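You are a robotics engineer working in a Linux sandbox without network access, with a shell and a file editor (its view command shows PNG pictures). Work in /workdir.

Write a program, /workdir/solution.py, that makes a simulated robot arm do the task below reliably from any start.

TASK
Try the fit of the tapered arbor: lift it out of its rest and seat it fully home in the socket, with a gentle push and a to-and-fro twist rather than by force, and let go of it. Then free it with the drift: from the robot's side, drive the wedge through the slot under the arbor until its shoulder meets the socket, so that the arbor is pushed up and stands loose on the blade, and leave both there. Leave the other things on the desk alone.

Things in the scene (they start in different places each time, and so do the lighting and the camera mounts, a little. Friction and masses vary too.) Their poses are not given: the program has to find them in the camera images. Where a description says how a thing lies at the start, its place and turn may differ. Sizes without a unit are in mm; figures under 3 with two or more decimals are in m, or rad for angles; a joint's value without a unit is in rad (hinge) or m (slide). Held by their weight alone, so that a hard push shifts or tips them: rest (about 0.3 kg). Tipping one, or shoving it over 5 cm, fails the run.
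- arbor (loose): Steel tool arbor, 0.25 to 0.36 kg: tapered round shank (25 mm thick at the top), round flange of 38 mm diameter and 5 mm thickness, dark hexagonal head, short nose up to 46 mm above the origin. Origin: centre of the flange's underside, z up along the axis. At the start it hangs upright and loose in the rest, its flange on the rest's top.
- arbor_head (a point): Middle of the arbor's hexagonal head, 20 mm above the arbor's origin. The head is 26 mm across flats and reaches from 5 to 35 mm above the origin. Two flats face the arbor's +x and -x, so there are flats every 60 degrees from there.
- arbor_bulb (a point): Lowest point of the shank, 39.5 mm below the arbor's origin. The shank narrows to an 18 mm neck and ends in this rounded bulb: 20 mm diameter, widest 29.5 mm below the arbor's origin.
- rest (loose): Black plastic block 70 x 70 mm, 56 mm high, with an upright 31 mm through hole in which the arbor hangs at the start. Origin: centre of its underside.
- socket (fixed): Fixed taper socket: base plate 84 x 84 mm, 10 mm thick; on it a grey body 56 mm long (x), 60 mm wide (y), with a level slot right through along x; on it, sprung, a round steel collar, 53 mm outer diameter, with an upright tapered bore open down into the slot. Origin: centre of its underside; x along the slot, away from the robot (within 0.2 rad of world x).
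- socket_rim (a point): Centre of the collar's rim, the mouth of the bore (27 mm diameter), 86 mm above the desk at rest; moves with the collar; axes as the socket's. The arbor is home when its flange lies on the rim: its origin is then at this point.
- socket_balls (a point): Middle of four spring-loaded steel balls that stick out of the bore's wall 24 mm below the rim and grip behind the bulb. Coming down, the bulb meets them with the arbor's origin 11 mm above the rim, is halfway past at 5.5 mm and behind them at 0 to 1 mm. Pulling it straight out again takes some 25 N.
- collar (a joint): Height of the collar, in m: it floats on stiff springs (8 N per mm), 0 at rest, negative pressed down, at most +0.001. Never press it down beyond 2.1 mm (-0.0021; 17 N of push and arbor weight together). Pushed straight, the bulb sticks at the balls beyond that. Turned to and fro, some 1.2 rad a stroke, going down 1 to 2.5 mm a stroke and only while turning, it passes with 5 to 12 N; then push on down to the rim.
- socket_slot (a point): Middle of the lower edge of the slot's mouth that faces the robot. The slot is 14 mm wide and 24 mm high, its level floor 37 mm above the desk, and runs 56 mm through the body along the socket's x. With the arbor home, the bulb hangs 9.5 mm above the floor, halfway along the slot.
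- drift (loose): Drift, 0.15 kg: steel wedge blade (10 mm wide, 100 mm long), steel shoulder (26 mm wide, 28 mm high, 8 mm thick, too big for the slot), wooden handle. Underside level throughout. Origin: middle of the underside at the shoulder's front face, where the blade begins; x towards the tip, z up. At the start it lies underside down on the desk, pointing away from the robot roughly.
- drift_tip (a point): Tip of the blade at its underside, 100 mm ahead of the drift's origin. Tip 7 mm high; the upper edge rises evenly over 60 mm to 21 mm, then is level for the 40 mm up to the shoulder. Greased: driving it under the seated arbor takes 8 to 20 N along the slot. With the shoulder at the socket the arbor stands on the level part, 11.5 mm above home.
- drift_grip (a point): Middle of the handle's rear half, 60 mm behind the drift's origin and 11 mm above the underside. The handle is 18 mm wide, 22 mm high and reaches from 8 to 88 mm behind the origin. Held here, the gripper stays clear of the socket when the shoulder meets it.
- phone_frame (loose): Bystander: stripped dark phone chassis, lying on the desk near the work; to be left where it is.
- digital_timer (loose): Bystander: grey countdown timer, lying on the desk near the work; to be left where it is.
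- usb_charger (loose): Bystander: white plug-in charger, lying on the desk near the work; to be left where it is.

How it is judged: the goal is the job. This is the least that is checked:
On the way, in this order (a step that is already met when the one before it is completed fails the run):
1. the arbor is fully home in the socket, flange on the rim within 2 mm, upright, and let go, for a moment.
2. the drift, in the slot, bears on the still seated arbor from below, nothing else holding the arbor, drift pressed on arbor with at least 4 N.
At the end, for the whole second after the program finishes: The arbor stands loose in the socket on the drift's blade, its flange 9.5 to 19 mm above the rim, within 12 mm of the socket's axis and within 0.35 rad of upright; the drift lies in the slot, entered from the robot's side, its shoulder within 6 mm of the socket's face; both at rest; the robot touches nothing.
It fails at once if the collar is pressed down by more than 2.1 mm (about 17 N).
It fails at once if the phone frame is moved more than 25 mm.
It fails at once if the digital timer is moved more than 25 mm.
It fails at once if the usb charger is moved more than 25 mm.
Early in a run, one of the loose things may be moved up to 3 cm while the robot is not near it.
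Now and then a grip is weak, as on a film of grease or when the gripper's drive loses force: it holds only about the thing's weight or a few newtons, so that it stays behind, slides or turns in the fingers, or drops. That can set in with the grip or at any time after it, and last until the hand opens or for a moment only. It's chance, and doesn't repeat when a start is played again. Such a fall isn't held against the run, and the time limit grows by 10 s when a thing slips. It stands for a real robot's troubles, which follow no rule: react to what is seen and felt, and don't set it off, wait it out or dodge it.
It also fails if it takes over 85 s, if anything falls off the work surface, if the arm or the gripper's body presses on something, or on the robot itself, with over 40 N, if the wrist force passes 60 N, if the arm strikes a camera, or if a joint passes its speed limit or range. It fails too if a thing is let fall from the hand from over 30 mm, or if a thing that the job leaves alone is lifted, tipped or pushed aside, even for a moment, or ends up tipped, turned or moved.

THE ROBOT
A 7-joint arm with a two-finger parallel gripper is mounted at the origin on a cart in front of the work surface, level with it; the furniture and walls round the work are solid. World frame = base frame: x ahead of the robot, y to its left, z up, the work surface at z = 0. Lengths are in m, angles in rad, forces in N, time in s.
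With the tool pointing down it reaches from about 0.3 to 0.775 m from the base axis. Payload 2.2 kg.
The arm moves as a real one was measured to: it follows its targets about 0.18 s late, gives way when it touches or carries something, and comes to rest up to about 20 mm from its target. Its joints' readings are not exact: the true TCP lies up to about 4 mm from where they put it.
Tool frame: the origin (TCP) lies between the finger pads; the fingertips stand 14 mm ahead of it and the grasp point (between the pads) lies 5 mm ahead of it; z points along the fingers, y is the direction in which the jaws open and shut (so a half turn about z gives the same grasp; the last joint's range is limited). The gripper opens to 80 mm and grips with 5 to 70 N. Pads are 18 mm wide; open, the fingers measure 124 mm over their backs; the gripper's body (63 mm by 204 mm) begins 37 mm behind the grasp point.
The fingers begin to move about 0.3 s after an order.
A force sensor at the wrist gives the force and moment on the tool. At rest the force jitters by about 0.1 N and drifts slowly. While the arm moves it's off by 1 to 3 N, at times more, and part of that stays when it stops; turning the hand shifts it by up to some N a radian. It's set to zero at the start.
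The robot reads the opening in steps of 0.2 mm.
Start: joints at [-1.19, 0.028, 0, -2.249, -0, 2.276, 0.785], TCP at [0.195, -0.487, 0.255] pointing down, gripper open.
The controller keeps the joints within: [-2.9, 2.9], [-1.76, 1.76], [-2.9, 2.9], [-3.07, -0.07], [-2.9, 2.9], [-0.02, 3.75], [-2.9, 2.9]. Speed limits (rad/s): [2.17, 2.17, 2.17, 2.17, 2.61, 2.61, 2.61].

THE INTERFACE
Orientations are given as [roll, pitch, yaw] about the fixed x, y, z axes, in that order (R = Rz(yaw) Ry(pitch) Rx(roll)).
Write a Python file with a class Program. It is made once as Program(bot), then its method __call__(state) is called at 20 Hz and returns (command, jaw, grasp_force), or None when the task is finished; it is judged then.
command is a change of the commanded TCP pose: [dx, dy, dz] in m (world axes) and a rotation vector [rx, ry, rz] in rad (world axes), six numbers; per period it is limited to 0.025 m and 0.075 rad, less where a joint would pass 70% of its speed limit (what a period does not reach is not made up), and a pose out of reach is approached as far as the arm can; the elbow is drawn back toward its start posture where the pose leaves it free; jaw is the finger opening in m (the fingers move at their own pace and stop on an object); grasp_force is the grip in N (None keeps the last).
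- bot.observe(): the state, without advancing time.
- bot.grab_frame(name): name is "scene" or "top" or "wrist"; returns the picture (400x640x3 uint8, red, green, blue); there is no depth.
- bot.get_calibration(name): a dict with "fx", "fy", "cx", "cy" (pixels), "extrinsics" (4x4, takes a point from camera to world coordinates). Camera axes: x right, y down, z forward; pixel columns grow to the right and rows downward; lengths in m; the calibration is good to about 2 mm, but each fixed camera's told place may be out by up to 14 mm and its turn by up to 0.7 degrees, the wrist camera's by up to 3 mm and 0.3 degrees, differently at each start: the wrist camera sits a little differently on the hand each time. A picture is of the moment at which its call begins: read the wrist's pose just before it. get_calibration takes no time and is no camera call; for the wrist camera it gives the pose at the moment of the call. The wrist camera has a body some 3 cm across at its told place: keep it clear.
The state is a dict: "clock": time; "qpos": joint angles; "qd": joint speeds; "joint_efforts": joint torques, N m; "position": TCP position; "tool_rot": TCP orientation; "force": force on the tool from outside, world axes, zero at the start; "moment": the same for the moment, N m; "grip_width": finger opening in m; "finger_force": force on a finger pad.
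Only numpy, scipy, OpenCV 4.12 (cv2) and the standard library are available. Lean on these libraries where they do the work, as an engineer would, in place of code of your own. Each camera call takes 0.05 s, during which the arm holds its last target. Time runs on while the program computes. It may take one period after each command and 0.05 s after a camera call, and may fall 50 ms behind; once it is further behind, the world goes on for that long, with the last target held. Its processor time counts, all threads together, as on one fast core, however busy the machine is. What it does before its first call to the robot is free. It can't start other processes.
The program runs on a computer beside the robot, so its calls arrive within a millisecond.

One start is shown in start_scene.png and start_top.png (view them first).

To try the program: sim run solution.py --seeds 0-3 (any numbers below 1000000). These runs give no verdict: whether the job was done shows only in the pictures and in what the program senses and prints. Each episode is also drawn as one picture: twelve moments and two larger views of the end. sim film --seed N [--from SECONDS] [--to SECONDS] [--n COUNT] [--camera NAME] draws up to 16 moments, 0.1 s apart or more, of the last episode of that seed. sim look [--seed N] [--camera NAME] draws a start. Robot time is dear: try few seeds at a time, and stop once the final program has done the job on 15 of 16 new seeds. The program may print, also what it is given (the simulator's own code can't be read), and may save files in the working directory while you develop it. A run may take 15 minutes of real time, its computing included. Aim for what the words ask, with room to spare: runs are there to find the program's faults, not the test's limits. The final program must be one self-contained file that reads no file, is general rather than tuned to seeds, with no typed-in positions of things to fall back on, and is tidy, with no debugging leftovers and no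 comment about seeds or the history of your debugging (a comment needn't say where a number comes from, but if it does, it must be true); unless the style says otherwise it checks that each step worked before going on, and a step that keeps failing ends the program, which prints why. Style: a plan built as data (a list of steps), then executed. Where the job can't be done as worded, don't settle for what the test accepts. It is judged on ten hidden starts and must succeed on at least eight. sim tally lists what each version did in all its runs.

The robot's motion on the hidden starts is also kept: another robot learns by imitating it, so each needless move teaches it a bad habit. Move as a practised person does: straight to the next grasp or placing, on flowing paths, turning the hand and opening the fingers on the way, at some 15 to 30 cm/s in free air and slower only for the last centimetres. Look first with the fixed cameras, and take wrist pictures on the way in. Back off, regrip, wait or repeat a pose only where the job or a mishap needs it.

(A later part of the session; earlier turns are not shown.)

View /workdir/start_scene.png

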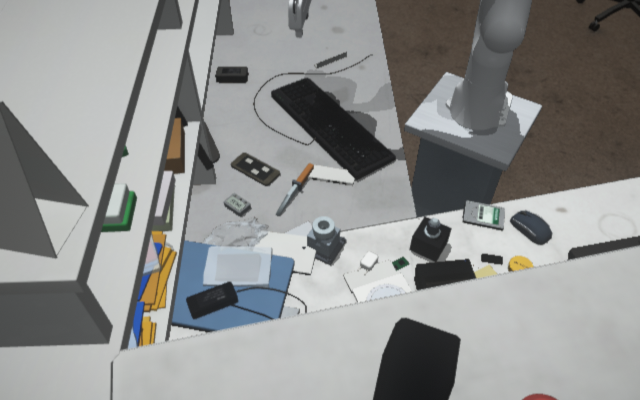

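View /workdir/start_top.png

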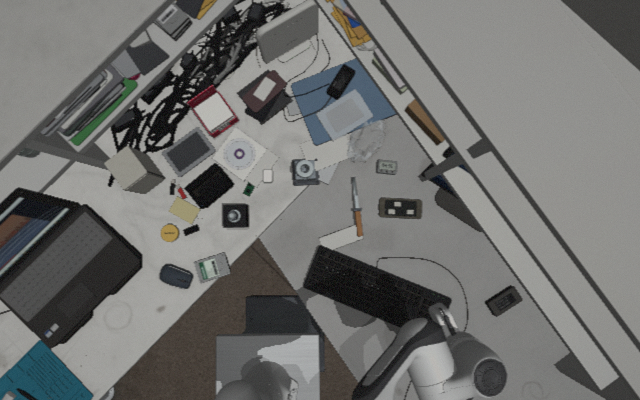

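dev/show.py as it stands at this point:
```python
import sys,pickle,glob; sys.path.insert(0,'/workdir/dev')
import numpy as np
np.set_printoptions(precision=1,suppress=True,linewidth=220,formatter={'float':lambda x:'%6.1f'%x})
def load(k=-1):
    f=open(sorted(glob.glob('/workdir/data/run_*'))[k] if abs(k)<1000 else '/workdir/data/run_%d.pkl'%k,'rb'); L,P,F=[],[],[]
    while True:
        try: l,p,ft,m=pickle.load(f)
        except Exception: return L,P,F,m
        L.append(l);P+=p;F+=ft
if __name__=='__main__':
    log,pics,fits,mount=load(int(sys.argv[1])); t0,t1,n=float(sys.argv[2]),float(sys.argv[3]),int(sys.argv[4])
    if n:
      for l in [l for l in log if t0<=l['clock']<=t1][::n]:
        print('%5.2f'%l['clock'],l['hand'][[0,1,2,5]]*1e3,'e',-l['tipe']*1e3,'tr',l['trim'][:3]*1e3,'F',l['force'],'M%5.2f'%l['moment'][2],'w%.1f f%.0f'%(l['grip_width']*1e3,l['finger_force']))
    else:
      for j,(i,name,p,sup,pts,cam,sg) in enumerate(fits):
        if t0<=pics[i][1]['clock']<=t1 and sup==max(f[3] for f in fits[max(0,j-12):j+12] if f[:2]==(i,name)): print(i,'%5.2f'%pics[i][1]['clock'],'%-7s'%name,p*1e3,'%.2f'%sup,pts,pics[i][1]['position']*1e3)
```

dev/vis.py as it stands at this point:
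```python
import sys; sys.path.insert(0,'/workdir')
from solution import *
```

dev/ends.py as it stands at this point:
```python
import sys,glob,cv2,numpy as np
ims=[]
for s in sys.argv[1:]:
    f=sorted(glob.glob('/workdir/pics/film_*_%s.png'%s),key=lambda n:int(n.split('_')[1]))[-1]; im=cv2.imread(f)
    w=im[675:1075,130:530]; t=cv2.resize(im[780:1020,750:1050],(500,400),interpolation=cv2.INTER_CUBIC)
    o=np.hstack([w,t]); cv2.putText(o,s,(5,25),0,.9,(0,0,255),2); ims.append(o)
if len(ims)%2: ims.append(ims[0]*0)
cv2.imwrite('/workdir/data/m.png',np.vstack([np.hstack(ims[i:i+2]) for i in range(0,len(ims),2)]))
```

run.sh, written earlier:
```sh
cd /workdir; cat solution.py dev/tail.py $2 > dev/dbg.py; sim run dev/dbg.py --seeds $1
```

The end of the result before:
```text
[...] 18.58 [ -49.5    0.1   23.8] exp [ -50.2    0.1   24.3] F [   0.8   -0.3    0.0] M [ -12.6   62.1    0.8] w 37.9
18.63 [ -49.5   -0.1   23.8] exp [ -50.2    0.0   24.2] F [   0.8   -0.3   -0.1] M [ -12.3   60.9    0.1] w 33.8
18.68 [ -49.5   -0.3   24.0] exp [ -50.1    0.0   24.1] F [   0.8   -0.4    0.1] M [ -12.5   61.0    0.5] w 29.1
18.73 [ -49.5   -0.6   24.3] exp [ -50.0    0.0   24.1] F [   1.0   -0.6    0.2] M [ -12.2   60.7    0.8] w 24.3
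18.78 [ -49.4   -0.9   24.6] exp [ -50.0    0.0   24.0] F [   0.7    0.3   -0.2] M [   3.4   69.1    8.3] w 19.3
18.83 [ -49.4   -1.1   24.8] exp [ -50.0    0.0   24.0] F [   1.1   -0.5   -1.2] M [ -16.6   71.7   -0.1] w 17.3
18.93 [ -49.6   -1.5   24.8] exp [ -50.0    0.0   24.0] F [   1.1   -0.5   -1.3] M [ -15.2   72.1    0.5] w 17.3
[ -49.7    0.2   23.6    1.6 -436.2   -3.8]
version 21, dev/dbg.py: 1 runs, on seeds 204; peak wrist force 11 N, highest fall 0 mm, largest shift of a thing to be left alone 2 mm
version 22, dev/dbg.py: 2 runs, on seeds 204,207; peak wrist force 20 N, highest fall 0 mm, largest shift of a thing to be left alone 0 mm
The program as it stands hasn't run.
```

```bash
cd /workdir && cp data/m.png data/m2.png; python3 - <<'E'
import sys; sys.path.insert(0,'/workdir/dev')
from show import *; from vis import *
for k in (-2,-1):
    log,pics,fits,m=load(k); d={}
    for f in fits:
        if f[1]=='DRIFT' and f[2][0]<.2 and (f[0] not in d or f[3]>d[f[0]][3]): d[f[0]]=f
    for i,f in d.items(): print('%.1f'%pics[i][1]['clock'],inverse(f[2])*1e3,'%.2f'%f[3],'w %.1f'%(pics[i][1]['grip_width']*1e3))
    print()
E
python3 dev/ends.py 204 207; python3 -c "
import cv2,numpy as np
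a=cv2.imread('/workdir/data/m.png');b=cv2.imread('/workdir/data/m2.png');w=max(a.shape[1],b.shape[1])
p=lambda x:np.pad(x,((0,0),(0,w-x.shape[1]),(0,0)))
cv2.imwrite('/workdir/data/m.png',np.vstack([p(a),p(b)]))"
```

View /workdir/data/m.png

```text
19.3 [ -49.8    0.1   24.6    0.3 -435.0   -0.8] 0.73 w 17.3
19.6 [ -49.9    0.1   24.6    0.3 -437.9   -0.8] 0.76 w 17.3
19.9 [ -49.8    0.1   24.6    0.3 -437.3   -0.8] 0.77 w 17.3
20.2 [ -49.8    0.1   24.6    0.3 -438.2   -0.8] 0.74 w 17.3
20.5 [ -49.8    0.1   24.6    0.3 -437.3   -0.8] 0.82 w 17.3
20.8 [ -49.8    0.1   24.7    0.3 -435.8   -0.8] 0.78 w 17.3
21.1 [ -49.9    0.1   24.8    0.3 -433.6   -0.8] 0.79 w 17.3
21.4 [ -49.8    0.1   24.7    0.3 -434.7   -0.8] 0.69 w 17.3
21.7 [ -49.8    0.1   24.6    0.3 -434.3   -0.8] 0.68 w 17.3
22.1 [ -49.8    0.1   24.4    0.3 -435.3   -0.8] 0.67 w 17.3
22.4 [ -49.8    0.1   24.4    0.3 -436.4   -0.8] 0.66 w 17.3
22.7 [ -49.8    0.1   24.4    0.3 -435.8   -0.8] 0.67 w 17.3
23.0 [ -49.8    0.1   24.4    0.3 -434.3   -0.8] 0.65 w 17.3
23.3 [ -49.8    0.1   24.4    0.3 -435.0   -0.8] 0.66 w 17.3
23.6 [ -49.8    0.1   24.4    0.3 -425.0   -0.8] 0.65 w 17.3
23.9 [ -49.7    0.1   24.3    0.3 -417.0   -0.8] 0.71 w 17.3
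24.2 [ -49.7    0.1   24.5    0.3 -399.9   -0.8] 0.79 w 17.3
24.5 [ -49.6    0.1   24.2    0.3 -390.3   -0.8] 0.81 w 17.3
24.8 [ -49.7    0.1   24.4    0.3 -415.2   -0.8] 0.67 w 17.3
25.1 [ -49.8    0.1   24.3    0.3 -437.0   -0.8] 0.65 w 17.3
25.4 [ -49.8    0.1   24.3    0.3 -446.8   -0.8] 0.71 w 17.3

18.8 [ -49.7    0.2   23.6    1.6 -436.2   -3.8] 0.82 w 17.3
19.1 [ -49.7    0.2   23.6    1.6 -438.2   -3.9] 0.81 w 17.3
19.4 [ -49.7    0.2   23.8    1.6 -437.7   -3.9] 0.77 w 17.3
19.7 [ -49.7    0.2   23.7    1.6 -436.2   -3.8] 0.79 w 17.3
20.0 [ -49.7    0.2   23.7    1.6 -435.7   -3.8] 0.72 w 17.3
20.3 [ -49.6    0.2   23.6    1.6 -433.5   -3.8] 0.68 w 17.3
20.6 [ -49.6    0.2   23.4    1.6 -434.3   -3.8] 0.69 w 17.3
20.9 [ -49.6    0.2   23.3    1.6 -435.5   -3.8] 0.68 w 17.3
21.2 [ -49.6    0.2   23.2    1.6 -436.6   -3.8] 0.70 w 17.3
21.5 [ -49.5    0.2   23.2    1.6 -434.3   -3.8] 0.64 w 17.3
21.8 [ -49.5    0.2   23.2    1.6 -433.6   -3.8] 0.65 w 17.3
22.1 [ -49.5    0.2   23.1    1.6 -433.1   -3.8] 0.65 w 17.3
22.4 [ -49.5    0.2   23.1    1.6 -433.1   -3.8] 0.65 w 17.3
22.7 [ -49.5    0.2   23.1    1.6 -432.5   -3.8] 0.63 w 17.3
23.0 [ -49.5    0.2   23.1    1.6 -431.5   -3.8] 0.63 w 17.3
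23.3 [ -49.5    0.2   23.2    1.6 -433.4   -3.8] 0.62 w 17.3
23.6 [ -49.5    0.2   23.1    1.6 -429.6   -3.8] 0.63 w 17.3
23.9 [ -49.5    0.2   23.1    1.6 -420.9   -3.8] 0.64 w 17.3
24.2 [ -49.2    0.2   23.0    1.5 -396.7   -3.8] 0.73 w 17.3
24.5 [ -49.1    0.2   22.8    1.4 -378.8   -3.8] 0.80 w 17.3
24.8 [ -49.1    0.2   22.8    1.4 -377.0   -3.8] 0.84 w 17.3
25.1 [ -49.4    0.2   23.0    1.5 -402.0   -3.8] 0.59 w 17.3
25.4 [ -49.2    0.2   23.1    1.4 -391.7   -3.8] 0.64 w 17.3
```

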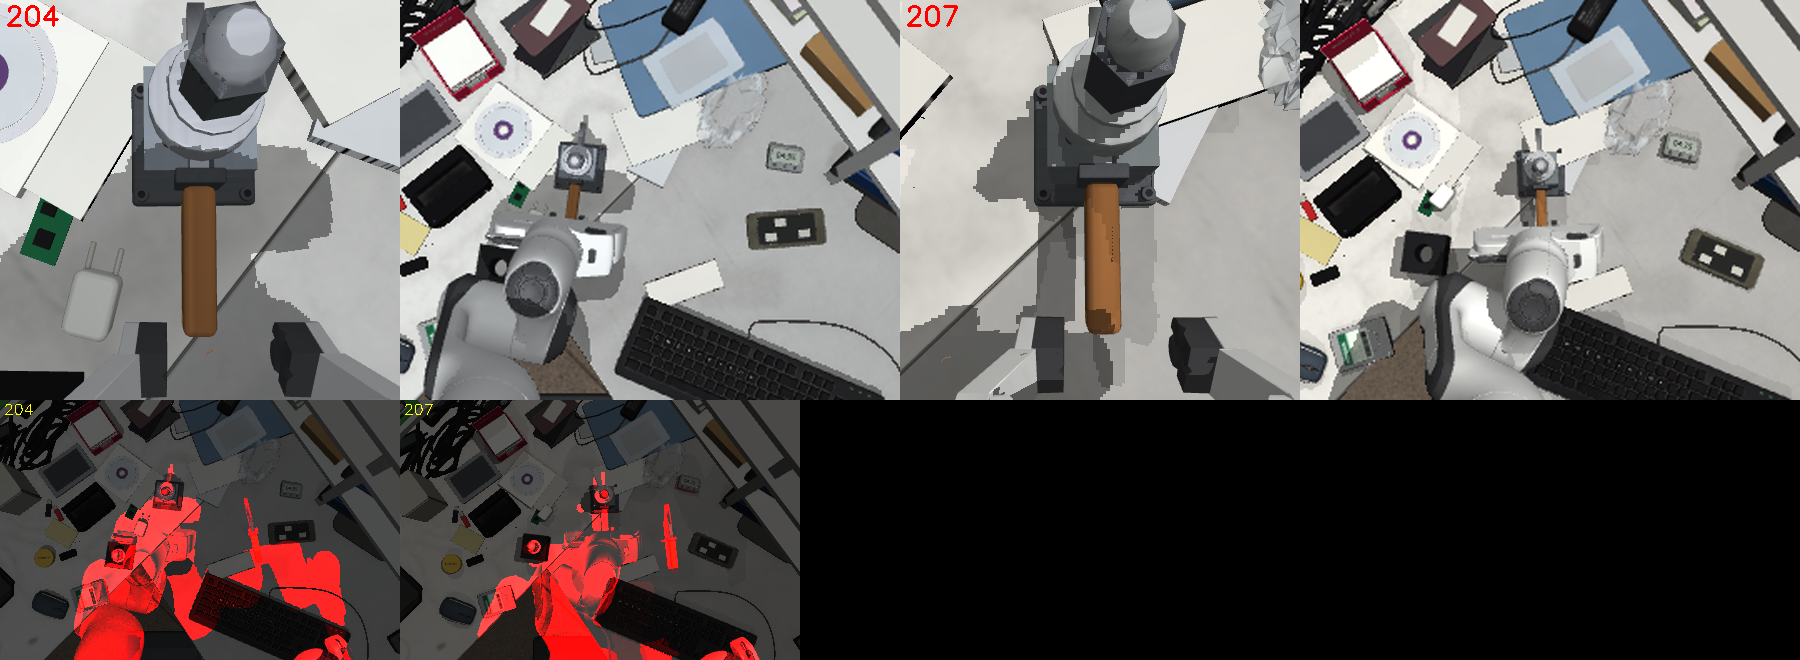

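```bash
cd /workdir && mv data/run_*.pkl old/; cat > dev/fd.py <<'E'
FAULTS = [('drift droops at lift', _dri, 5.0, 99, True)]
E
sh dev/run.sh 204,214 "dev/fault.py dev/fd.py" | grep -v "done: \(look\|grasp the arbor\|carry\|let go of the arbor\)\|printed\|drawn"; sim tally | tail -2
```

```text
seed 204: ran (31.02 s, 0.07 s of it while the program computed)
  peaks (forces smoothed over 0.04 s; joint_speed as a share of its limit): {'wrist_N': 17.94, 'joint_speed': 0.49}
    /workdir/data/run_1799219708040090.pkl
     14.5 s  done: twist the arbor home
     14.9 s  the flange is seen -0.6 mm above the rim
     18.8 s  done: grasp the drift
     18.8 s  FAULT drift droops at lift
     22.3 s  done: bring the drift's tip to the slot
     24.5 s  setback in 'drive the drift through': the drift slid or turned in the fingers
     26.4 s  done: grasp the drift
     28.5 s  done: drive the drift through
     29.7 s  the shoulder is seen 0.3 mm from the socket
     29.7 s  done: let go of the drift
seed 214: ran (29.44 s, 0.09 s of it while the program computed)
  peaks (forces smoothed over 0.04 s; joint_speed as a share of its limit): {'wrist_N': 18.29, 'joint_speed': 0.64}
    /workdir/data/run_1799219708184512.pkl
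     14.2 s  done: twist the arbor home
     14.6 s  the flange is seen 0.9 mm above the rim
     18.1 s  done: grasp the drift
     18.1 s  FAULT drift droops at lift
     20.3 s  done: bring the drift's tip to the slot
     22.6 s  setback in 'drive the drift through': the drift slid or turned in the fingers
     24.7 s  done: grasp the drift
     26.9 s  done: drive the drift through
     28.1 s  the shoulder is seen 0.7 mm from the socket
     28.1 s  done: let go of the drift
2 run
version 23, dev/dbg.py: 2 runs, on seeds 204,214; peak wrist force 18 N, highest fall 0 mm, largest shift of a thing to be left alone 0 mm
The program as it stands hasn't run.
```

```bash
cd /workdir && cat dev/fb.py dev/fc.py; mv data/run_*.pkl old/; cat > dev/fd.py <<'E'
FAULTS = [('drift let go at lift', lambda p: _dri(p) and p.arm.aim[2] > .035, 'open', 0.15, True)]
E
sh dev/run.sh 207 "dev/fault.py dev/fd.py" | grep -v "done: \(look\|grasp the arbor\|carry\|let go of the arbor\)\|printed\|drawn"; sim tally | tail -2
```

```text
def _shift(p):
    p.socket = p.socket + pose(y=0.004); p.in_sight = lambda *a: p.slot_misses > 0 and _Base.in_sight(p, *a)
def _far(p): DRIFT_GRASP[0] = -0.068
def _near(p): DRIFT_GRASP[0] = -0.05
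FAULTS = [('arbor weak force', lambda p: _arb(p) and p.arm.hand[2] > .077, 20.0, 99, False),
          ('weak in twist', lambda p: _arb(p) and apart(p.held_pose(), p.socket) < .01 and p.gap() < .0095, 5.0, 99, True),
          ('far grasp', lambda p: True, _far, 0, False),
          ('drift droops mid carry', lambda p: _dri(p) and p.arm.hand[2] > .06, 5.0, lambda p: p.drift_slipped(), True),
          ('near grasp', lambda p: True, _near, 0, False),
          ('slot miss', lambda p: _dri(p) and p.arm.clock > p.t0 + 5 and abs(p.tip(p.held_pose())[1]) < .02, _shift, 0, False)]
def _far(p): DRIFT_GRASP[0] = -0.068
def _near(p): DRIFT_GRASP[0] = -0.05
FAULTS = [('far grasp', lambda p: True, _far, 0, False),
          ('weak at slot mouth', lambda p: _dri(p) and abs(p.tip(p.held_pose())[1]) < .004, 5.0, 99, True),
          ('near grasp', lambda p: True, _near, 0, False)]
seed 207: ran (29.88 s, 0.08 s of it while the program computed)
  peaks (forces smoothed over 0.04 s; joint_speed as a share of its limit): {'wrist_N': 17.7, 'joint_speed': 0.49}
    /workdir/data/run_1799219774592233.pkl
     13.4 s  done: twist the arbor home
     13.8 s  the flange is seen -0.3 mm above the rim
     17.5 s  done: grasp the drift
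     17.6 s  FAULT drift let go at lift
     18.1 s  setback in 'bring the drift's tip to the slot': the drift slid or turned in the fingers
     18.3 s  setback in 'bring the drift's tip to the slot': it slipped out of the fingers
     21.3 s  done: grasp the drift
     24.0 s  done: bring the drift's tip to the slot
     27.4 s  done: drive the drift through
     28.5 s  the shoulder is seen -0.1 mm from the socket
     28.5 s  done: let go of the drift
1 run
version 24, dev/dbg.py: 1 runs, on seeds 207; peak wrist force 18 N, highest fall 1 mm, largest shift of a thing to be left alone 0 mm
The program as it stands hasn't run.
```

```bash
cd /workdir && mv data/run_*.pkl old/; cat > dev/fd.py <<'E'
def _far(p): DRIFT_GRASP[0] = -0.068
def _near(p): DRIFT_GRASP[0] = -0.05
FAULTS = [('far grasp', lambda p: True, _far, 0, False),
          ('drift droops at lift', _dri, 5.0, 99, True),
          ('near grasp', lambda p: True, _near, 0, False)]
E
sh dev/run.sh 214 "dev/fault.py dev/fd.py" | grep -v "done: \(look\|grasp the arbor\|carry\|let go of the arbor\)\|printed\|drawn"; sim tally | tail -2; python3 - <<'E'
import sys; sys.path.insert(0,'/workdir/dev')
from show import *
log,*_=load(-1)
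for l in [l for l in log if 17.5<l['clock']<25][::5]: print('%.1f'%l['clock'],l['hand']*1e3,'F',l['force'],'w%.0f'%(l['grip_width']*1e3))
E
```

```text
seed 214: ran (30.07 s, 0.07 s of it while the program computed)
  peaks (forces smoothed over 0.04 s; joint_speed as a share of its limit): {'wrist_N': 22.39, 'joint_speed': 0.62}
    /workdir/data/run_1799219848223366.pkl
      0.0 s  FAULT far grasp
     14.2 s  done: twist the arbor home
     14.6 s  the flange is seen 0.9 mm above the rim
     18.2 s  done: grasp the drift
     18.2 s  FAULT drift droops at lift
     18.8 s  setback in 'bring the drift's tip to the slot': the drift slid or turned in the fingers
     19.8 s  FAULT near grasp
     21.9 s  done: grasp the drift
     24.1 s  done: bring the drift's tip to the slot
     27.6 s  done: drive the drift through
     28.7 s  the shoulder is seen -0.2 mm from the socket
     28.7 s  done: let go of the drift
1 run
version 25, dev/dbg.py: 1 runs, on seeds 214; peak wrist force 22 N, highest fall 0 mm, largest shift of a thing to be left alone 0 mm
The program as it stands hasn't run.
17.6 [ 458.3 -197.0   16.5    3.0 -429.0 -100.7] F [   1.5   -4.3   -1.3] w40
17.8 [ 458.4 -199.0   13.2   -3.0 -429.3  -92.6] F [   1.0   -4.6   -0.9] w40
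18.1 [ 458.5 -199.8   13.4   -7.4 -431.5  -84.2] F [   1.2   -4.5   -1.1] w24
18.4 [ 458.9 -199.4   13.8   -2.9 -433.2  -92.8] F [   0.9   -4.3   -2.7] w18
18.7 [ 460.9 -200.9   25.4   -7.8 -446.3 -101.9] F [   1.7   -4.1   -2.7] w18
19.0 [ 455.2 -203.0   48.5   -2.8 -446.4  -76.0] F [   0.3   -4.3   -2.0] w18
19.2 [ 450.6 -204.2   44.5   -5.5 -431.1  -74.5] F [   0.9   -4.7   -0.8] w18
19.5 [ 451.4 -198.7   30.0    0.6 -417.9  -79.0] F [   0.7   -4.1   -1.4] w18
19.7 [ 455.0 -198.0   17.2    2.6 -422.5  -95.3] F [   1.1   -4.3   -1.8] w18
20.0 [ 456.9 -199.3   14.6    2.0 -430.4 -105.4] F [   1.4   -4.1   -1.8] w17
20.2 [ 455.9 -199.2   14.8    3.5 -433.4 -113.0] F [   0.9   -4.1   -1.1] w28
20.5 [ 455.5 -198.8   14.8    3.8 -433.6 -114.7] F [   1.0   -4.3   -1.4] w38
20.8 [ 456.6 -198.0   14.8   -1.7 -432.5 -109.8] F [   0.8   -4.3   -1.1] w40
21.1 [ 466.4 -200.1   17.0   -9.8 -440.3 -105.2] F [   1.1   -4.4   -1.2] w40
21.4 [ 473.0 -202.0   14.5   -4.6 -434.8 -108.8] F [   0.6   -4.5   -1.1] w40
21.7 [ 474.4 -202.5   13.6   -2.0 -432.7 -112.2] F [   0.5   -4.6   -1.1] w34
22.0 [ 474.4 -202.4   13.6   -0.7 -432.5 -114.9] F [   0.8   -5.0   -0.9] w18
22.3 [ 475.3 -201.9   18.3    0.5 -429.2 -114.2] F [   0.6   -3.9   -3.2] w18
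22.6 [ 475.5 -198.6   41.5    8.0 -433.0  -92.4] F [   1.9   -3.4   -2.5] w18
22.9 [ 461.5 -197.9   76.8   28.5 -439.5   -1.8] F [   2.4   -4.3   -1.5] w18
23.2 [ 445.8 -181.3   90.0   21.7 -435.1   73.3] F [   1.6   -4.6   -2.5] w18
23.5 [ 442.9 -157.4   82.9    9.4 -420.6  119.0] F [   1.7   -6.0   -2.6] w18
23.8 [ 446.1 -147.3   74.1   -6.3 -425.0  128.6] F [   1.4   -4.8   -2.3] w18
24.1 [ 449.0 -147.8   62.7    0.3 -432.3  123.7] F [   1.7   -5.2   -2.6] w18
24.4 [ 453.0 -149.5   57.7    5.1 -437.0  120.2] F [   2.2   -4.8   -2.3] w18
24.7 [ 458.0 -148.7   58.9    1.2 -442.0  123.8] F [   1.6   -5.2   -2.4] w18
25.0 [ 465.3 -147.4   59.4   -2.1 -447.4  125.8] F [   1.8   -4.7   -2.3] w18
```

```bash
cd /workdir && awk 'length>120' solution.py; grep -n -i "seed\|debug\|pickle\|open(" solution.py; python3 -m pyflakes solution.py 2>/dev/null; md5sum solution.py; sim run solution.py --seeds 300-303 | grep -v "done: \(look\|grasp the arbor\|carry\|let go of the arbor\|bring\|drive\)\|printed\|drawn"
```

```text
7e8da5787ee5a67092e1fe462d48505e  solution.py
seed 300: ran (27.38 s, 0.08 s of it while the program computed)
  peaks (forces smoothed over 0.04 s; joint_speed as a share of its limit): {'wrist_N': 20.39, 'joint_speed': 0.48}
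     14.6 s  done: twist the arbor home
     15.1 s  the flange is seen -0.6 mm above the rim
     18.9 s  done: grasp the drift
     26.0 s  the shoulder is seen -0.1 mm from the socket
     26.0 s  done: let go of the drift
seed 301: ran (30.66 s, 0.16 s of it while the program computed)
  peaks (forces smoothed over 0.04 s; joint_speed as a share of its limit): {'wrist_N': 23.27, 'joint_speed': 0.62}
      5.5 s  setback in 'carry the arbor into the bore': the grip is too weak to carry the arbor
     16.9 s  done: twist the arbor home
     17.3 s  the flange is seen 1.0 mm above the rim
     21.0 s  done: grasp the drift
     29.2 s  the shoulder is seen -1.2 mm from the socket
     29.2 s  done: let go of the drift
seed 302: ran (26.08 s, 0.08 s of it while the program computed)
  peaks (forces smoothed over 0.04 s; joint_speed as a share of its limit): {'wrist_N': 20.17, 'joint_speed': 0.49}
     13.0 s  done: twist the arbor home
     13.5 s  the flange is seen 0.6 mm above the rim
     17.3 s  done: grasp the drift
     24.7 s  the shoulder is seen -0.0 mm from the socket
     24.7 s  done: let go of the drift
seed 303: ran (28.29 s, 0.09 s of it while the program computed)
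  peaks (forces smoothed over 0.04 s; joint_speed as a share of its limit): {'wrist_N': 20.19, 'joint_speed': 0.49}
     15.2 s  done: twist the arbor home
     15.7 s  the flange is seen -0.6 mm above the rim
     19.3 s  done: grasp the drift
     26.9 s  the shoulder is seen -0.3 mm from the socket
     26.9 s  done: let go of the drift
4 run
```

```bash
cd /workdir && for r in 304-307 308-311; do sim run solution.py --seeds $r | grep -v "done: \(look\|grasp\|twist\|carry\|let go of the arbor\|bring\|drive\)\|printed\|drawn"; done; sim tally | tail -2
```

```text
seed 304: ran (26.6 s, 0.1 s of it while the program computed)
  peaks (forces smoothed over 0.04 s; joint_speed as a share of its limit): {'wrist_N': 16.85, 'joint_speed': 0.67}
     14.0 s  the flange is seen -0.3 mm above the rim
     25.2 s  the shoulder is seen 0.0 mm from the socket
     25.2 s  done: let go of the drift
seed 305: ran (28.05 s, 0.1 s of it while the program computed)
  peaks (forces smoothed over 0.04 s; joint_speed as a share of its limit): {'wrist_N': 19.67, 'joint_speed': 0.49}
     15.1 s  the flange is seen 0.3 mm above the rim
     26.7 s  the shoulder is seen -0.1 mm from the socket
     26.7 s  done: let go of the drift
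seed 306: ran (29.01 s, 0.11 s of it while the program computed)
  peaks (forces smoothed over 0.04 s; joint_speed as a share of its limit): {'wrist_N': 20.38, 'joint_speed': 0.57}
     15.8 s  the flange is seen 1.9 mm above the rim
     27.7 s  the shoulder is seen -0.0 mm from the socket
     27.7 s  done: let go of the drift
seed 307: ran (25.62 s, 0.17 s of it while the program computed)
  peaks (forces smoothed over 0.04 s; joint_speed as a share of its limit): {'wrist_N': 20.11, 'joint_speed': 0.55}
      0.1 s  setback in 'look over the desk': the top camera does not find the drift
     13.7 s  the flange is seen 0.1 mm above the rim
     24.3 s  the shoulder is seen 0.0 mm from the socket
     24.3 s  done: let go of the drift
4 run
seed 308: ran (26.1 s, 0.1 s of it while the program computed)
  peaks (forces smoothed over 0.04 s; joint_speed as a share of its limit): {'wrist_N': 20.69, 'joint_speed': 0.62}
     13.8 s  the flange is seen -0.2 mm above the rim
     24.8 s  the shoulder is seen 0.1 mm from the socket
     24.8 s  done: let go of the drift
seed 309: ran (26.84 s, 0.09 s of it while the program computed)
  peaks (forces smoothed over 0.04 s; joint_speed as a share of its limit): {'wrist_N': 19.8, 'joint_speed': 0.51}
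     15.1 s  the flange is seen -0.5 mm above the rim
     25.5 s  the shoulder is seen -0.3 mm from the socket
     25.5 s  done: let go of the drift
seed 310: ran (27.5 s, 0.1 s of it while the program computed)
  peaks (forces smoothed over 0.04 s; joint_speed as a share of its limit): {'wrist_N': 18.85, 'joint_speed': 0.49}
     14.6 s  the flange is seen 0.6 mm above the rim
     26.1 s  the shoulder is seen -0.2 mm from the socket
     26.1 s  done: let go of the drift
seed 311: ran (27.19 s, 0.09 s of it while the program computed)
  peaks (forces smoothed over 0.04 s; joint_speed as a share of its limit): {'wrist_N': 23.91, 'joint_speed': 0.53}
     15.3 s  the flange is seen -0.3 mm above the rim
     25.8 s  the shoulder is seen -0.3 mm from the socket
     25.8 s  done: let go of the drift
4 run
version 25, dev/dbg.py: 1 runs, on seeds 214; peak wrist force 22 N, highest fall 0 mm, largest shift of a thing to be left alone 0 mm
version 26, solution.py as it stands: 12 runs, on seeds 300-311; peak wrist force 24 N, highest fall 0 mm, largest shift of a thing to be left alone 0 mm
```

```bash
cd /workdir && mv data/run_*.pkl old/; cat > dev/stop.py <<'E'
PLAN[:] = PLAN[:1]
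E
sh dev/run.sh 307 dev/stop.py | grep -v "printed\|drawn"; cat > dev/stop.py <<'E'
PLAN[:] = PLAN[:5]
E
sh dev/run.sh 306 dev/stop.py | grep -v "printed\|drawn"; python3 dev/show.py -2 0 1 0; python3 dev/show.py -1 3 17 0;  python3 dev/show.py -1 12.5 16 2
python3 - <<'E'
import sys; sys.path.insert(0,'/workdir/dev')
from show import *; from vis import *
log,pics,fits,m=load(-2); p=[p for p in pics if p[0]=='top'][0]
v=View(p[3],p[2]); picture,grid=v.plan_view(.018); red,green,blue=cv2.split(picture)
wood = (red > 1.22 * green + 4) & (green > 1.08 * blue) & (red > 1.5 * blue + 4) & in_reach(grid)
a=picture[...,::-1].astype(np.uint8); b=a.copy(); b[wood]=(0,255,0)
cv2.imwrite('data/m.png',cv2.resize(np.hstack([a[40:170,40:200],b[40:170,40:200]])[::-1,::-1],None,fx=5,fy=5,interpolation=0))
E
```

View /workdir/data/m.png

```text
seed 307: ran (1.73 s, 0.13 s of it while the program computed)
  peaks (forces smoothed over 0.04 s; joint_speed as a share of its limit): {'wrist_N': 0.04, 'joint_speed': 0.0}
    /workdir/data/run_1799220198161316.pkl
      0.1 s  setback in 'look over the desk': the top camera does not find the drift
      0.3 s  done: look over the desk
1 run
seed 306: ran (17.03 s, 0.08 s of it while the program computed)
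  peaks (forces smoothed over 0.04 s; joint_speed as a share of its limit): {'wrist_N': 8.63, 'joint_speed': 0.48}
    /workdir/data/run_1799220204569950.pkl
      0.1 s  done: look over the desk
      4.5 s  done: grasp the arbor
      8.9 s  done: carry the arbor into the bore
     15.2 s  done: twist the arbor home
     15.7 s  the flange is seen 1.7 mm above the rim
     15.7 s  done: let go of the arbor
1 run
1  0.10 pads    [   1.7   -2.0   -1.1    0.0    0.0    1.1] 0.87 160 [ 194.6 -486.1  253.1]
1  0.10 SOCKET  [ 661.0  -51.6    0.0    0.0    0.0  159.2] 0.72 199 [ 194.6 -486.1  253.1]
1  0.10 REST    [ 487.5   89.4    0.0    0.0    0.0  204.0] 0.87 240 [ 194.6 -486.1  253.1]
3  0.32 pads    [  -0.0    0.0    0.0    0.0    0.0    0.6] 0.88 160 [ 194.6 -486.1  253.1]
3  0.32 SOCKET  [ 660.9  -51.7    0.0    0.0    0.0  162.8] 0.72 199 [ 194.6 -486.1  253.1]
3  0.32 REST    [ 487.5   89.3    0.0    0.0    0.0  205.0] 0.87 240 [ 194.6 -486.1  253.1]
3  0.32 DRIFT   [ 544.5 -200.5    0.0    0.0    0.0   35.6] 0.64 282 [ 194.6 -486.1  253.1]
5  3.13 ARBOR   [ 509.9   70.6   55.8   -6.4   -2.0 -392.7] 0.66 459 [ 500.4   53.6  145.2]
6  3.43 ARBOR   [ 509.6   71.6   56.1   -7.7   -0.4 -376.9] 0.64 450 [ 511.7   68.9  122.0]
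7  3.73 ARBOR   [ 509.0   72.4   55.8   -7.1   -0.8 -382.8] 0.57 448 [ 511.1   70.9   97.2]
8  4.58 ARBOR   [  -1.5   -0.3  -19.0    0.0    3.4   -5.2] 0.48 358 [ 510.2   72.2   79.8]
9  4.88 ARBOR   [  -1.4   -0.3  -18.9    0.0    3.4   -7.2] 0.49 358 [ 509.0   72.9   81.5]
10  5.18 ARBOR   [  -1.4   -0.3  -18.9    0.0    3.4   -9.1] 0.44 358 [ 510.0   72.8  104.0]
11  5.48 ARBOR   [  -1.4   -0.3  -18.9    0.0    3.4   -9.0] 0.44 358 [ 513.0   64.0  143.2]
12  5.78 ARBOR   [  -1.4   -0.2  -19.0    0.0    3.4  -13.8] 0.42 357 [ 531.0   32.2  161.5]
13  6.08 ARBOR   [  -1.5   -0.3  -19.0    0.0    3.4  -14.3] 0.38 357 [ 555.0  -14.6  166.9]
14  6.38 ARBOR   [  -1.4   -0.2  -19.0    0.0    3.4  -12.6] 0.37 357 [ 580.4  -61.7  169.7]
15  6.68 ARBOR   [  -1.4   -0.2  -18.9    0.0    3.4  -12.6] 0.38 357 [ 605.4 -107.7  174.7]
15  6.68 SOCKET  [ 634.2 -192.0    0.2   -5.7    3.0  118.9] 0.48 357 [ 605.4 -107.7  174.7]
16  6.98 ARBOR   [  -1.5   -0.3  -19.1    0.0    3.4  -12.0] 0.36 357 [ 629.6 -152.6  178.8]
16  6.98 SOCKET  [ 635.1 -192.1   -0.1  -12.5    3.6  109.5] 0.49 336 [ 629.6 -152.6  178.8]
17  7.28 ARBOR   [  -1.5   -0.3  -19.1    0.0    3.4  -11.1] 0.38 358 [ 644.3 -179.8  176.1]
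17  7.28 SOCKET  [ 635.6 -191.5   -0.3   -9.7    3.9  106.1] 0.41 322 [ 644.3 -179.8  176.1]
18  7.58 ARBOR   [  -1.5   -0.2  -19.0    0.0    3.4   -8.1] 0.37 358 [ 641.2 -187.5  166.7]
18  7.58 SOCKET  [ 635.9 -190.6   -0.7    0.0    0.0  106.2] 0.43 348 [ 641.2 -187.5  166.7]
19  7.88 ARBOR   [  -1.5   -0.3  -19.1    0.0    3.4  -10.4] 0.37 357 [ 638.1 -190.4  158.6]
19  7.88 SOCKET  [ 635.8 -190.2   -1.2    0.0    0.0  103.6] 0.39 344 [ 638.1 -190.4  158.6]
20  8.18 ARBOR   [  -1.5   -0.2  -19.1    0.0    3.4   -8.9] 0.37 358 [ 636.7 -190.9  150.2]
20  8.18 SOCKET  [ 635.5 -189.9   -1.5   -1.4    3.9   95.5] 0.40 338 [ 636.7 -190.9  150.2]
21  8.48 ARBOR   [  -1.5   -0.2  -19.1    0.0    3.4   -8.6] 0.36 357 [ 636.5 -190.9  141.5]
21  8.48 SOCKET  [ 635.6 -189.3   -1.9   -0.3    2.8  102.0] 0.39 333 [ 636.5 -190.9  141.5]
22  8.78 ARBOR   [  -1.4   -0.2  -18.9    0.0    3.4   -8.5] 0.36 357 [ 636.6 -190.9  130.1]
22  8.78 SOCKET  [ 635.6 -188.8   -2.3   -0.7    2.3  102.9] 0.38 327 [ 636.6 -190.9  130.1]
23 10.18 ARBOR   [  -1.3   -0.1  -18.9    0.0    3.4  -13.7] 0.36 357 [ 637.2 -190.1  118.8]
24 11.38 ARBOR   [  -1.5   -0.2  -19.0    0.0    3.4   -9.8] 0.35 357 [ 637.4 -189.2  116.5]
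25 12.48 ARBOR   [  -1.5   -0.2  -19.0    0.0    3.4   -6.9] 0.38 357 [ 637.2 -189.7  112.5]
26 13.63 ARBOR   [  -1.5   -0.2  -19.1    0.0    3.4   -4.6] 0.41 358 [ 637.2 -189.1  109.8]
27 15.28 DRIFT   [ 562.4 -298.6    0.0    0.0    0.0 -388.1] 0.82 282 [ 637.3 -189.3  109.3]
28 15.68 ARBOR   [ 636.8 -190.8   85.4    0.0    0.0  736.6] 0.42 418 [ 637.7 -189.8  110.0]
12.58 [ 637.2 -189.7  107.2  577.0] e [   0.5   -1.9   -7.5    1.0   -2.5  -57.6] tr [  -2.1   -0.4  -19.5] F [  -2.6   -1.8    4.6] M 0.11 w25.7 f70
12.68 [ 637.2 -189.7  107.1  571.4] e [   0.4   -1.9   -7.5    0.8   -2.6    6.9] tr [  -2.4   -0.4  -19.5] F [  -2.5   -1.5    4.6] M 0.22 w25.7 f70
12.78 [ 637.0 -190.0  106.6  506.6] e [   0.2   -2.1   -8.0    0.6   -2.7    0.4] tr [  -2.6   -0.2  -19.6] F [  -1.8   -1.3    2.7] M 0.18 w25.7 f70
12.88 [ 637.1 -189.9  105.3  393.7] e [   0.2   -1.8   -9.3    0.6   -3.8   22.9] tr [  -2.5   -0.1  -19.7] F [  -1.0   -1.3    2.6] M 0.13 w25.7 f70
12.98 [ 637.4 -189.6  104.2  266.5] e [   0.3   -1.3  -10.5   -0.5   -3.1   33.7] tr [  -2.3    0.1  -18.1] F [  -2.0    0.0    5.1] M 0.19 w25.7 f70
13.08 [ 637.4 -189.4  103.8  132.8] e [   0.3   -0.9  -10.8   -1.8   -1.9   38.0] tr [  -2.5    0.2  -14.4] F [  -2.2   -0.6    6.6] M 0.18 w25.7 f70
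13.18 [ 637.5 -189.3  104.2   -4.2] e [   0.3   -0.7  -10.4   -2.1   -2.2   38.9] tr [  -2.8    0.2  -11.3] F [  -3.1   -0.7    4.7] M 0.18 w25.7 f70
13.28 [ 637.6 -189.3  104.4 -142.2] e [   0.4   -0.5  -10.3   -1.5   -2.7   38.9] tr [  -3.5    0.4   -9.8] F [  -4.2    0.3    4.4] M 0.18 w25.7 f70
13.38 [ 637.5 -189.3  104.5 -280.3] e [   0.4   -0.3  -10.1   -0.6   -3.1   38.8] tr [  -4.0    0.6   -9.4] F [  -3.0    0.5    3.5] M 0.17 w25.7 f70
13.48 [ 637.4 -189.3  104.7 -413.9] e [   0.3   -0.0  -10.0   -0.1   -3.4   42.7] tr [  -4.3    0.7   -9.6] F [  -2.4    0.8    2.2] M 0.12 w25.7 f70
13.58 [ 637.3 -189.2  104.8 -520.0] e [   0.2    0.2   -9.8   -0.5   -3.9   57.0] tr [  -4.2    0.9  -10.2] F [  -0.9    0.7    1.4] M 0.09 w25.7 f70
13.73 [ 637.2 -189.1  104.8 -568.4] e [   0.2    0.4   -9.8   -1.4   -4.3   66.2] tr [  -4.0    0.9  -10.2] F [  -0.9    0.2    1.0] M 0.08 w25.7 f70
13.83 [ 637.2 -189.0  104.8 -562.1] e [   0.2    0.4   -9.8   -1.4   -4.3    2.5] tr [  -3.9    0.9  -10.2] F [  -1.8   -0.1    1.3] M-0.06 w25.7 f70
13.93 [ 637.2 -188.9  104.6 -499.1] e [   0.1    0.4  -10.0   -1.5   -3.7    7.1] tr [  -4.0    0.7  -11.0] F [  -1.8   -0.5    2.3] M-0.10 w25.7 f70
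14.03 [ 637.1 -188.9  104.5 -388.1] e [  -0.1    0.2  -10.1   -1.9   -2.8  -17.3] tr [  -3.8    0.5  -11.7] F [  -0.5   -1.4    2.3] M-0.09 w25.7 f70
14.13 [ 637.0 -189.0  104.5 -260.7] e [  -0.2   -0.1  -10.1   -1.5   -2.3  -27.9] tr [  -3.4    0.3  -12.5] F [  -0.0   -1.1    2.7] M-0.09 w25.7 f70
14.23 [ 636.9 -189.1  104.5 -125.9] e [  -0.2   -0.4  -10.1   -1.3   -1.9  -31.0] tr [  -3.0    0.2  -13.1] F [  -0.0   -1.7    3.6] M-0.07 w25.7 f70
14.33 [ 636.9 -189.1  104.5   11.5] e [  -0.2   -0.6  -10.1   -2.0   -1.7  -31.6] tr [  -2.4    0.0  -13.8] F [   0.6   -2.1    3.2] M-0.08 w25.7 f70
14.43 [ 637.0 -189.1  104.7  149.6] e [  -0.1   -0.8   -9.9   -3.5   -1.6  -31.5] tr [  -2.0   -0.2  -15.3] F [   0.1   -2.1    1.2] M-0.07 w25.7 f70
14.53 [ 637.1 -189.2  105.0  288.0] e [   0.1   -1.1   -9.7   -5.2   -1.2  -31.2] tr [  -1.6   -0.4  -16.3] F [   0.2   -1.8   -0.2] M-0.05 w25.7 f70
14.63 [ 637.1 -189.2  104.8  422.8] e [   0.2   -1.2   -9.9   -6.3   -0.2  -33.8] tr [  -1.2   -0.6  -17.3] F [   0.6   -3.2    1.0] M-0.04 w25.7 f70
14.73 [ 637.2 -189.2  104.7  541.5] e [   0.3   -1.4   -9.9   -7.1    0.3  -41.3] tr [  -0.7   -0.9  -18.3] F [   1.1   -3.3    0.3] M-0.02 w25.7 f70
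14.83 [ 637.2 -189.2  104.6  628.9] e [   0.4   -1.5  -10.0   -7.1    0.2  -47.4] tr [  -0.0   -1.2  -19.3] F [   1.4   -3.3    1.1] M-0.02 w25.7 f70
14.93 [ 637.3 -189.3  104.5  680.0] e [   0.5   -1.6  -10.1   -6.9   -0.0  -45.1] tr [   0.4   -1.5  -20.0] F [   0.2   -3.6    2.3] M-0.02 w25.7 f70
15.03 [ 637.3 -189.3  104.4  705.1] e [   0.6   -1.6  -10.2   -6.9    0.1  -34.1] tr [   0.6   -1.9  -20.6] F [  -0.2   -4.0    2.7] M-0.02 w25.7 f70
15.13 [ 637.3 -189.3  104.4  719.4] e [   0.6   -1.6  -10.2   -7.0    0.2  -20.6] tr [   0.8   -2.2  -21.1] F [  -0.5   -3.7    3.0] M-0.03 w25.7 f70
15.23 [ 637.4 -189.3  104.3  729.6] e [  -0.0   -0.0   -0.0   -7.0    0.3  -10.4] tr [   2.5   -1.4    5.1] F [  -1.0   -3.3    3.7] M-0.03 w25.7 f70
15.38 [ 637.6 -189.5  105.1  739.3] e [   0.2   -0.2    0.8   -5.4    1.7   -0.7] tr [   2.4   -1.3    4.9] F [  -1.3   -2.0   -0.9] M 0.01 w25.7 f70
15.48 [ 637.8 -189.7  105.3  743.2] e [   0.4   -0.5    1.0   -0.8    5.0    3.2] tr [   2.3   -1.3    4.6] F [  -2.1   -1.7   -1.9] M 0.03 w25.7 f70
15.58 [ 637.9 -189.8  105.0  745.8] e [   0.5   -0.5    0.7    2.9    7.4    5.8] tr [   2.2   -1.2    4.5] F [  -3.2   -2.2   -0.2] M 0.11 w27.7 f0
15.68 [ 637.7 -189.8  105.0  748.3] e [   0.3   -0.5    0.7    4.1    8.2    8.3] tr [   2.2   -1.1    4.4] F [  -3.3   -2.1   -0.3] M 0.10 w36.3 f0
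```

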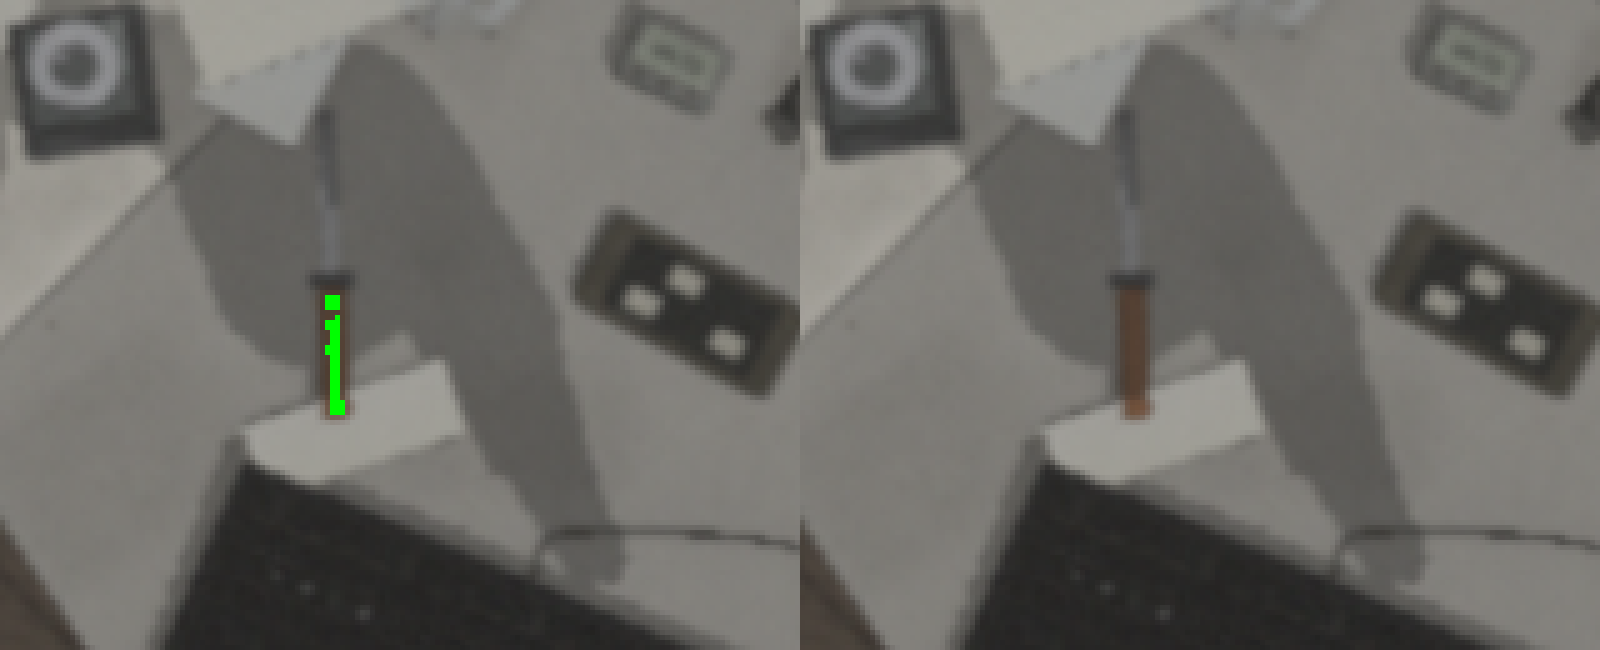

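```bash
cd /workdir && cat > dev/t21.py <<'E'
import sys; sys.path.insert(0,'/workdir/dev')
from show import *; from vis import *
def ld(f):
    fh=open(f,'rb'); L,P,F=[],[],[]
    while True:
        try: l,p,ft,m=pickle.load(fh)
        except Exception: return L,P,F,m
        L.append(l);P+=p;F+=ft
for fn in sorted(glob.glob('old/run_*'))[2:]+sorted(glob.glob('data/run_*')):
    log,pics,fits,m=ld(fn)
    tops=[i for i,p in enumerate(pics) if p[0]=='top' and p[1]['clock']>5]
    if not tops: continue
    a=[f for f in fits if f[1]=='ARBOR' and f[0]==tops[0]+1]
    if not a: continue
    a=a[-1]; d={}
    for f in fits:
        if f[1]=='SOCKET' and pics[f[0]][0]=='wrist' and f[0]<tops[0]: d[f[0]]=f
    rims=np.array([compose(f[2],pose(z=RIM))[:3] for f in d.values()])
    # refit both in the release picture, on a common axis
    i=a[0]; v=View(pics[i][3],pics[i][2]); v.camera=v.camera@m; hand=hand_of(pics[i][1])
    for side, yaw in ((1, 0), (-1, np.pi)): v.hide_behind(FINGER, compose(hand, pose(y=side * pics[i][1]["grip_width"] / 2, yaw=yaw)))
    v.hide_behind(ARBOR,a[2]); s=list(d.values())[-1][2]
    out=[]
    for g in (0,.003):
        f=v.fit(SOCKET,pose(*a[2][:2],a[2][2]-RIM-g,yaw=s[5]),pose(.0003,.0003,.005,yaw=.03),(8,4,2,2),1000); out.append('%.1f (%.2f %d)'%((a[2][2]-RIM-f.pose[2])*1e3,f.support,f.points))
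    print((a[2][2]-rims[:,2])*1e3,' same picture:',*out)
E
python3 dev/t21.py
```

```bash
cd /workdir && cat > dev/t22.py <<'E'
import sys; sys.path.insert(0,'/workdir/dev')
from show import *; from vis import *
tops=pickle.load(open('data/tops.pkl','rb'))
d=pickle.load(open(sorted(glob.glob('/workdir/data/start_*'))[0],'rb'))
tops+=[(cv2.imread('/workdir/data/t/%d.png'%i)[:,:,::-1],d['top_cal']) for i in range(40)]
log,pics,fits,m=load(-2); tops+=[(p[3],p[2]) for p in pics if p[0]=='top']
R=[]
for im,c in tops:
    v=View(im,c); f=find_drift(v)
    if f.support<.4: print('not found'); continue
    g=np.stack(np.meshgrid(np.arange(-.08,-.015,.002),np.arange(-.003,.004,.002),[.02],indexing='ij'),-1)[:,:,0]
    p=cv2.remap(v.image,v.project(transform(matrix(f.pose),g)).astype(np.float32),None,1).reshape(-1,3); r,g_,b=p.T
    R.append([np.percentile((r-4)/g_,20),np.percentile(g_/b,20),np.percentile((r-4)/b,20),np.median(r),f.support,find_socket(v).support,find_rest(v).support])
R=np.array(R); np.set_printoptions(formatter={'float':lambda x:'%6.2f'%x})
print(R[np.argsort(R[:,2])][:12]); print('socket',np.sort(R[24:,5])[:6],'rest',np.sort(R[24:,6])[:6],'drift',np.sort(R[:,4])[:6])
E
python3 dev/t22.py
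```

```text
[  -0.7   -0.9   -0.6    0.7    0.1   -0.3   -0.5   -0.5   -0.3]  same picture: 0.5 (0.35 611) 0.7 (0.33 616)
[  -0.1   -1.4   -0.0    0.8    1.9    1.9    1.1    1.3    1.1    1.2]  same picture: 0.1 (0.28 590) 0.2 (0.28 591)
[  -0.6   -0.5   -0.8   -0.8   -1.1   -0.9   -0.9   -0.9]  same picture: 0.8 (0.38 543) 0.9 (0.38 552)
[  -0.6   -1.1   -0.3   -0.3    0.5    0.3    0.2   -0.1   -0.2]  same picture: 0.5 (0.34 615) 0.7 (0.36 621)
[  -0.3   -1.6   -1.4    0.2    1.2    1.2    1.1    1.1    0.8]  same picture: 0.8 (0.33 618) 0.9 (0.32 627)
[   0.0   -0.3    1.0    0.1   -0.1   -0.1   -0.2   -0.2]  same picture: 0.7 (0.51 546) 0.8 (0.51 553)
[  -0.3   -0.8   -0.8    0.4    1.1    0.9    0.7    0.8    0.4]  same picture: 0.4 (0.34 548) 0.6 (0.35 550)
[  -0.1    0.5   -0.4   -0.8   -0.9   -0.9   -0.8   -0.8]  same picture: 1.4 (0.31 618) 1.4 (0.31 620)
[  -0.2    0.4    0.2   -0.1   -0.3   -0.3   -0.6   -0.5]  same picture: 1.1 (0.42 623) 1.2 (0.41 624)
[   0.4   -0.2    0.3   -0.1    0.1   -0.0   -0.1   -0.2]  same picture: 0.8 (0.39 564) 1.0 (0.39 568)
[  -0.6    1.1    2.1    1.1    1.4    1.2    1.4    1.8    1.3    1.2    1.2]  same picture: 0.9 (0.32 623) 1.1 (0.31 628)
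[   0.1   -0.4    0.1   -0.1   -0.5   -0.7   -0.3   -0.3   -0.3]  same picture: 2.1 (0.30 605) 2.1 (0.30 612)
[  -0.3   -1.8   -1.0    0.5    1.0    0.6    0.5    0.5]  same picture: 0.8 (0.30 623) 0.9 (0.29 626)
[  -0.1   -0.6   -0.3    0.1   -0.4   -0.2   -0.3   -0.2]  same picture: 0.8 (0.31 620) 0.9 (0.32 620)
[  -0.1   -1.2   -0.3   -0.2   -0.2   -0.8   -0.5   -0.6   -0.8]  same picture: 1.1 (0.32 617) 1.2 (0.30 620)
[  -0.7   -1.5   -1.0    0.8    1.9    1.3    1.5    1.2]  same picture: 0.7 (0.27 623) 0.8 (0.28 629)
[  -0.0   -0.0    0.1   -0.7   -0.8   -0.9   -0.2   -0.2   -0.3   -0.3]  same picture: 0.9 (0.34 620) 0.8 (0.35 626)
[  -0.4   -0.8   -0.4    0.9    1.0    1.2    0.3   -0.2]  same picture: -0.1 (0.36 625) 0.2 (0.31 625)
[  -1.0   -1.6   -1.5   -0.2    0.4    0.1    0.1    0.1   -0.2]  same picture: 0.6 (0.36 624) 0.5 (0.35 629)
[  -0.5    3.9    2.6    1.3    1.0    1.0    1.4    1.0    0.6    0.6    1.2]  same picture: 0.9 (0.32 625) 1.0 (0.32 626)
[  -0.4   -2.0   -1.2   -0.4    0.7    0.4    0.7    0.8    0.5]  same picture: 0.9 (0.41 621) 0.9 (0.41 625)
[  -0.2   -0.2   -0.2    0.8    1.3    1.0    1.0    0.9]  same picture: 1.2 (0.36 616) 1.3 (0.36 623)
[  -0.4   -0.4   -0.4   -0.7   -0.6   -0.5   -0.4   -0.3   -0.5]  same picture: 1.1 (0.39 620) 1.1 (0.38 624)
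[  -0.5   -0.9   -0.1    0.6   -1.1   -0.7   -0.9   -0.8]  same picture: 0.1 (0.43 544) 0.2 (0.44 555)
[  -0.5   -0.5   -0.4   -0.9   -0.7   -0.5   -0.6   -0.3   -0.6]  same picture: 1.1 (0.37 616) 1.2 (0.37 620)
[  -0.5   -0.6   -0.5   -0.8   -0.7   -0.5   -0.6   -0.4   -0.6]  same picture: 1.0 (0.37 616) 1.2 (0.37 620)
[  -0.5   -0.0    0.3    1.3    1.3    1.6    1.1    0.9    1.0    0.9]  same picture: 0.6 (0.29 622) 0.7 (0.29 625)
[   0.0   -0.4    0.4    1.1   -0.5   -0.4   -0.3   -0.3]  same picture: 0.7 (0.44 551) 1.0 (0.43 556)
[  -0.5   -0.0    0.3    1.1    1.6    1.5    1.3    1.0    1.0    0.9]  same picture: 0.6 (0.28 622) 0.6 (0.28 625)
[  -0.6   -0.7   -0.5   -0.2    0.4    1.0    1.0    1.3    1.7]  same picture: 1.1 (0.26 619) 1.2 (0.27 628)
```

```text
not found
[[  0.94   1.01   0.96  72.70   0.67   0.64   0.83]
 [  1.23   1.24   1.53  84.66   0.64   0.72   0.87]
 [  1.25   1.29   1.62 103.13   0.60   0.37   0.33]
 [  1.28   1.31   1.68 123.26   0.71   0.77   0.81]
 [  1.27   1.32   1.69 120.10   0.64   0.63   0.72]
 [  1.27   1.33   1.69 123.43   0.76   0.33   0.40]
 [  1.28   1.33   1.69 142.45   0.76   0.69   0.93]
 [  1.27   1.33   1.69  97.91   0.74   0.65   0.85]
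 [  1.27   1.33   1.70 123.54   0.76   0.30   0.48]
 [  1.28   1.33   1.70 124.93   0.80   0.67   0.91]
 [  1.28   1.33   1.71 114.28   0.78   0.71   0.86]
 [  1.28   1.34   1.72 111.80   0.80   0.28   0.40]]
socket [  0.51   0.53   0.54   0.55   0.56   0.57] rest [  0.71   0.72   0.74   0.75   0.75   0.80] drift [  0.53   0.55   0.60   0.60   0.60   0.61]
```

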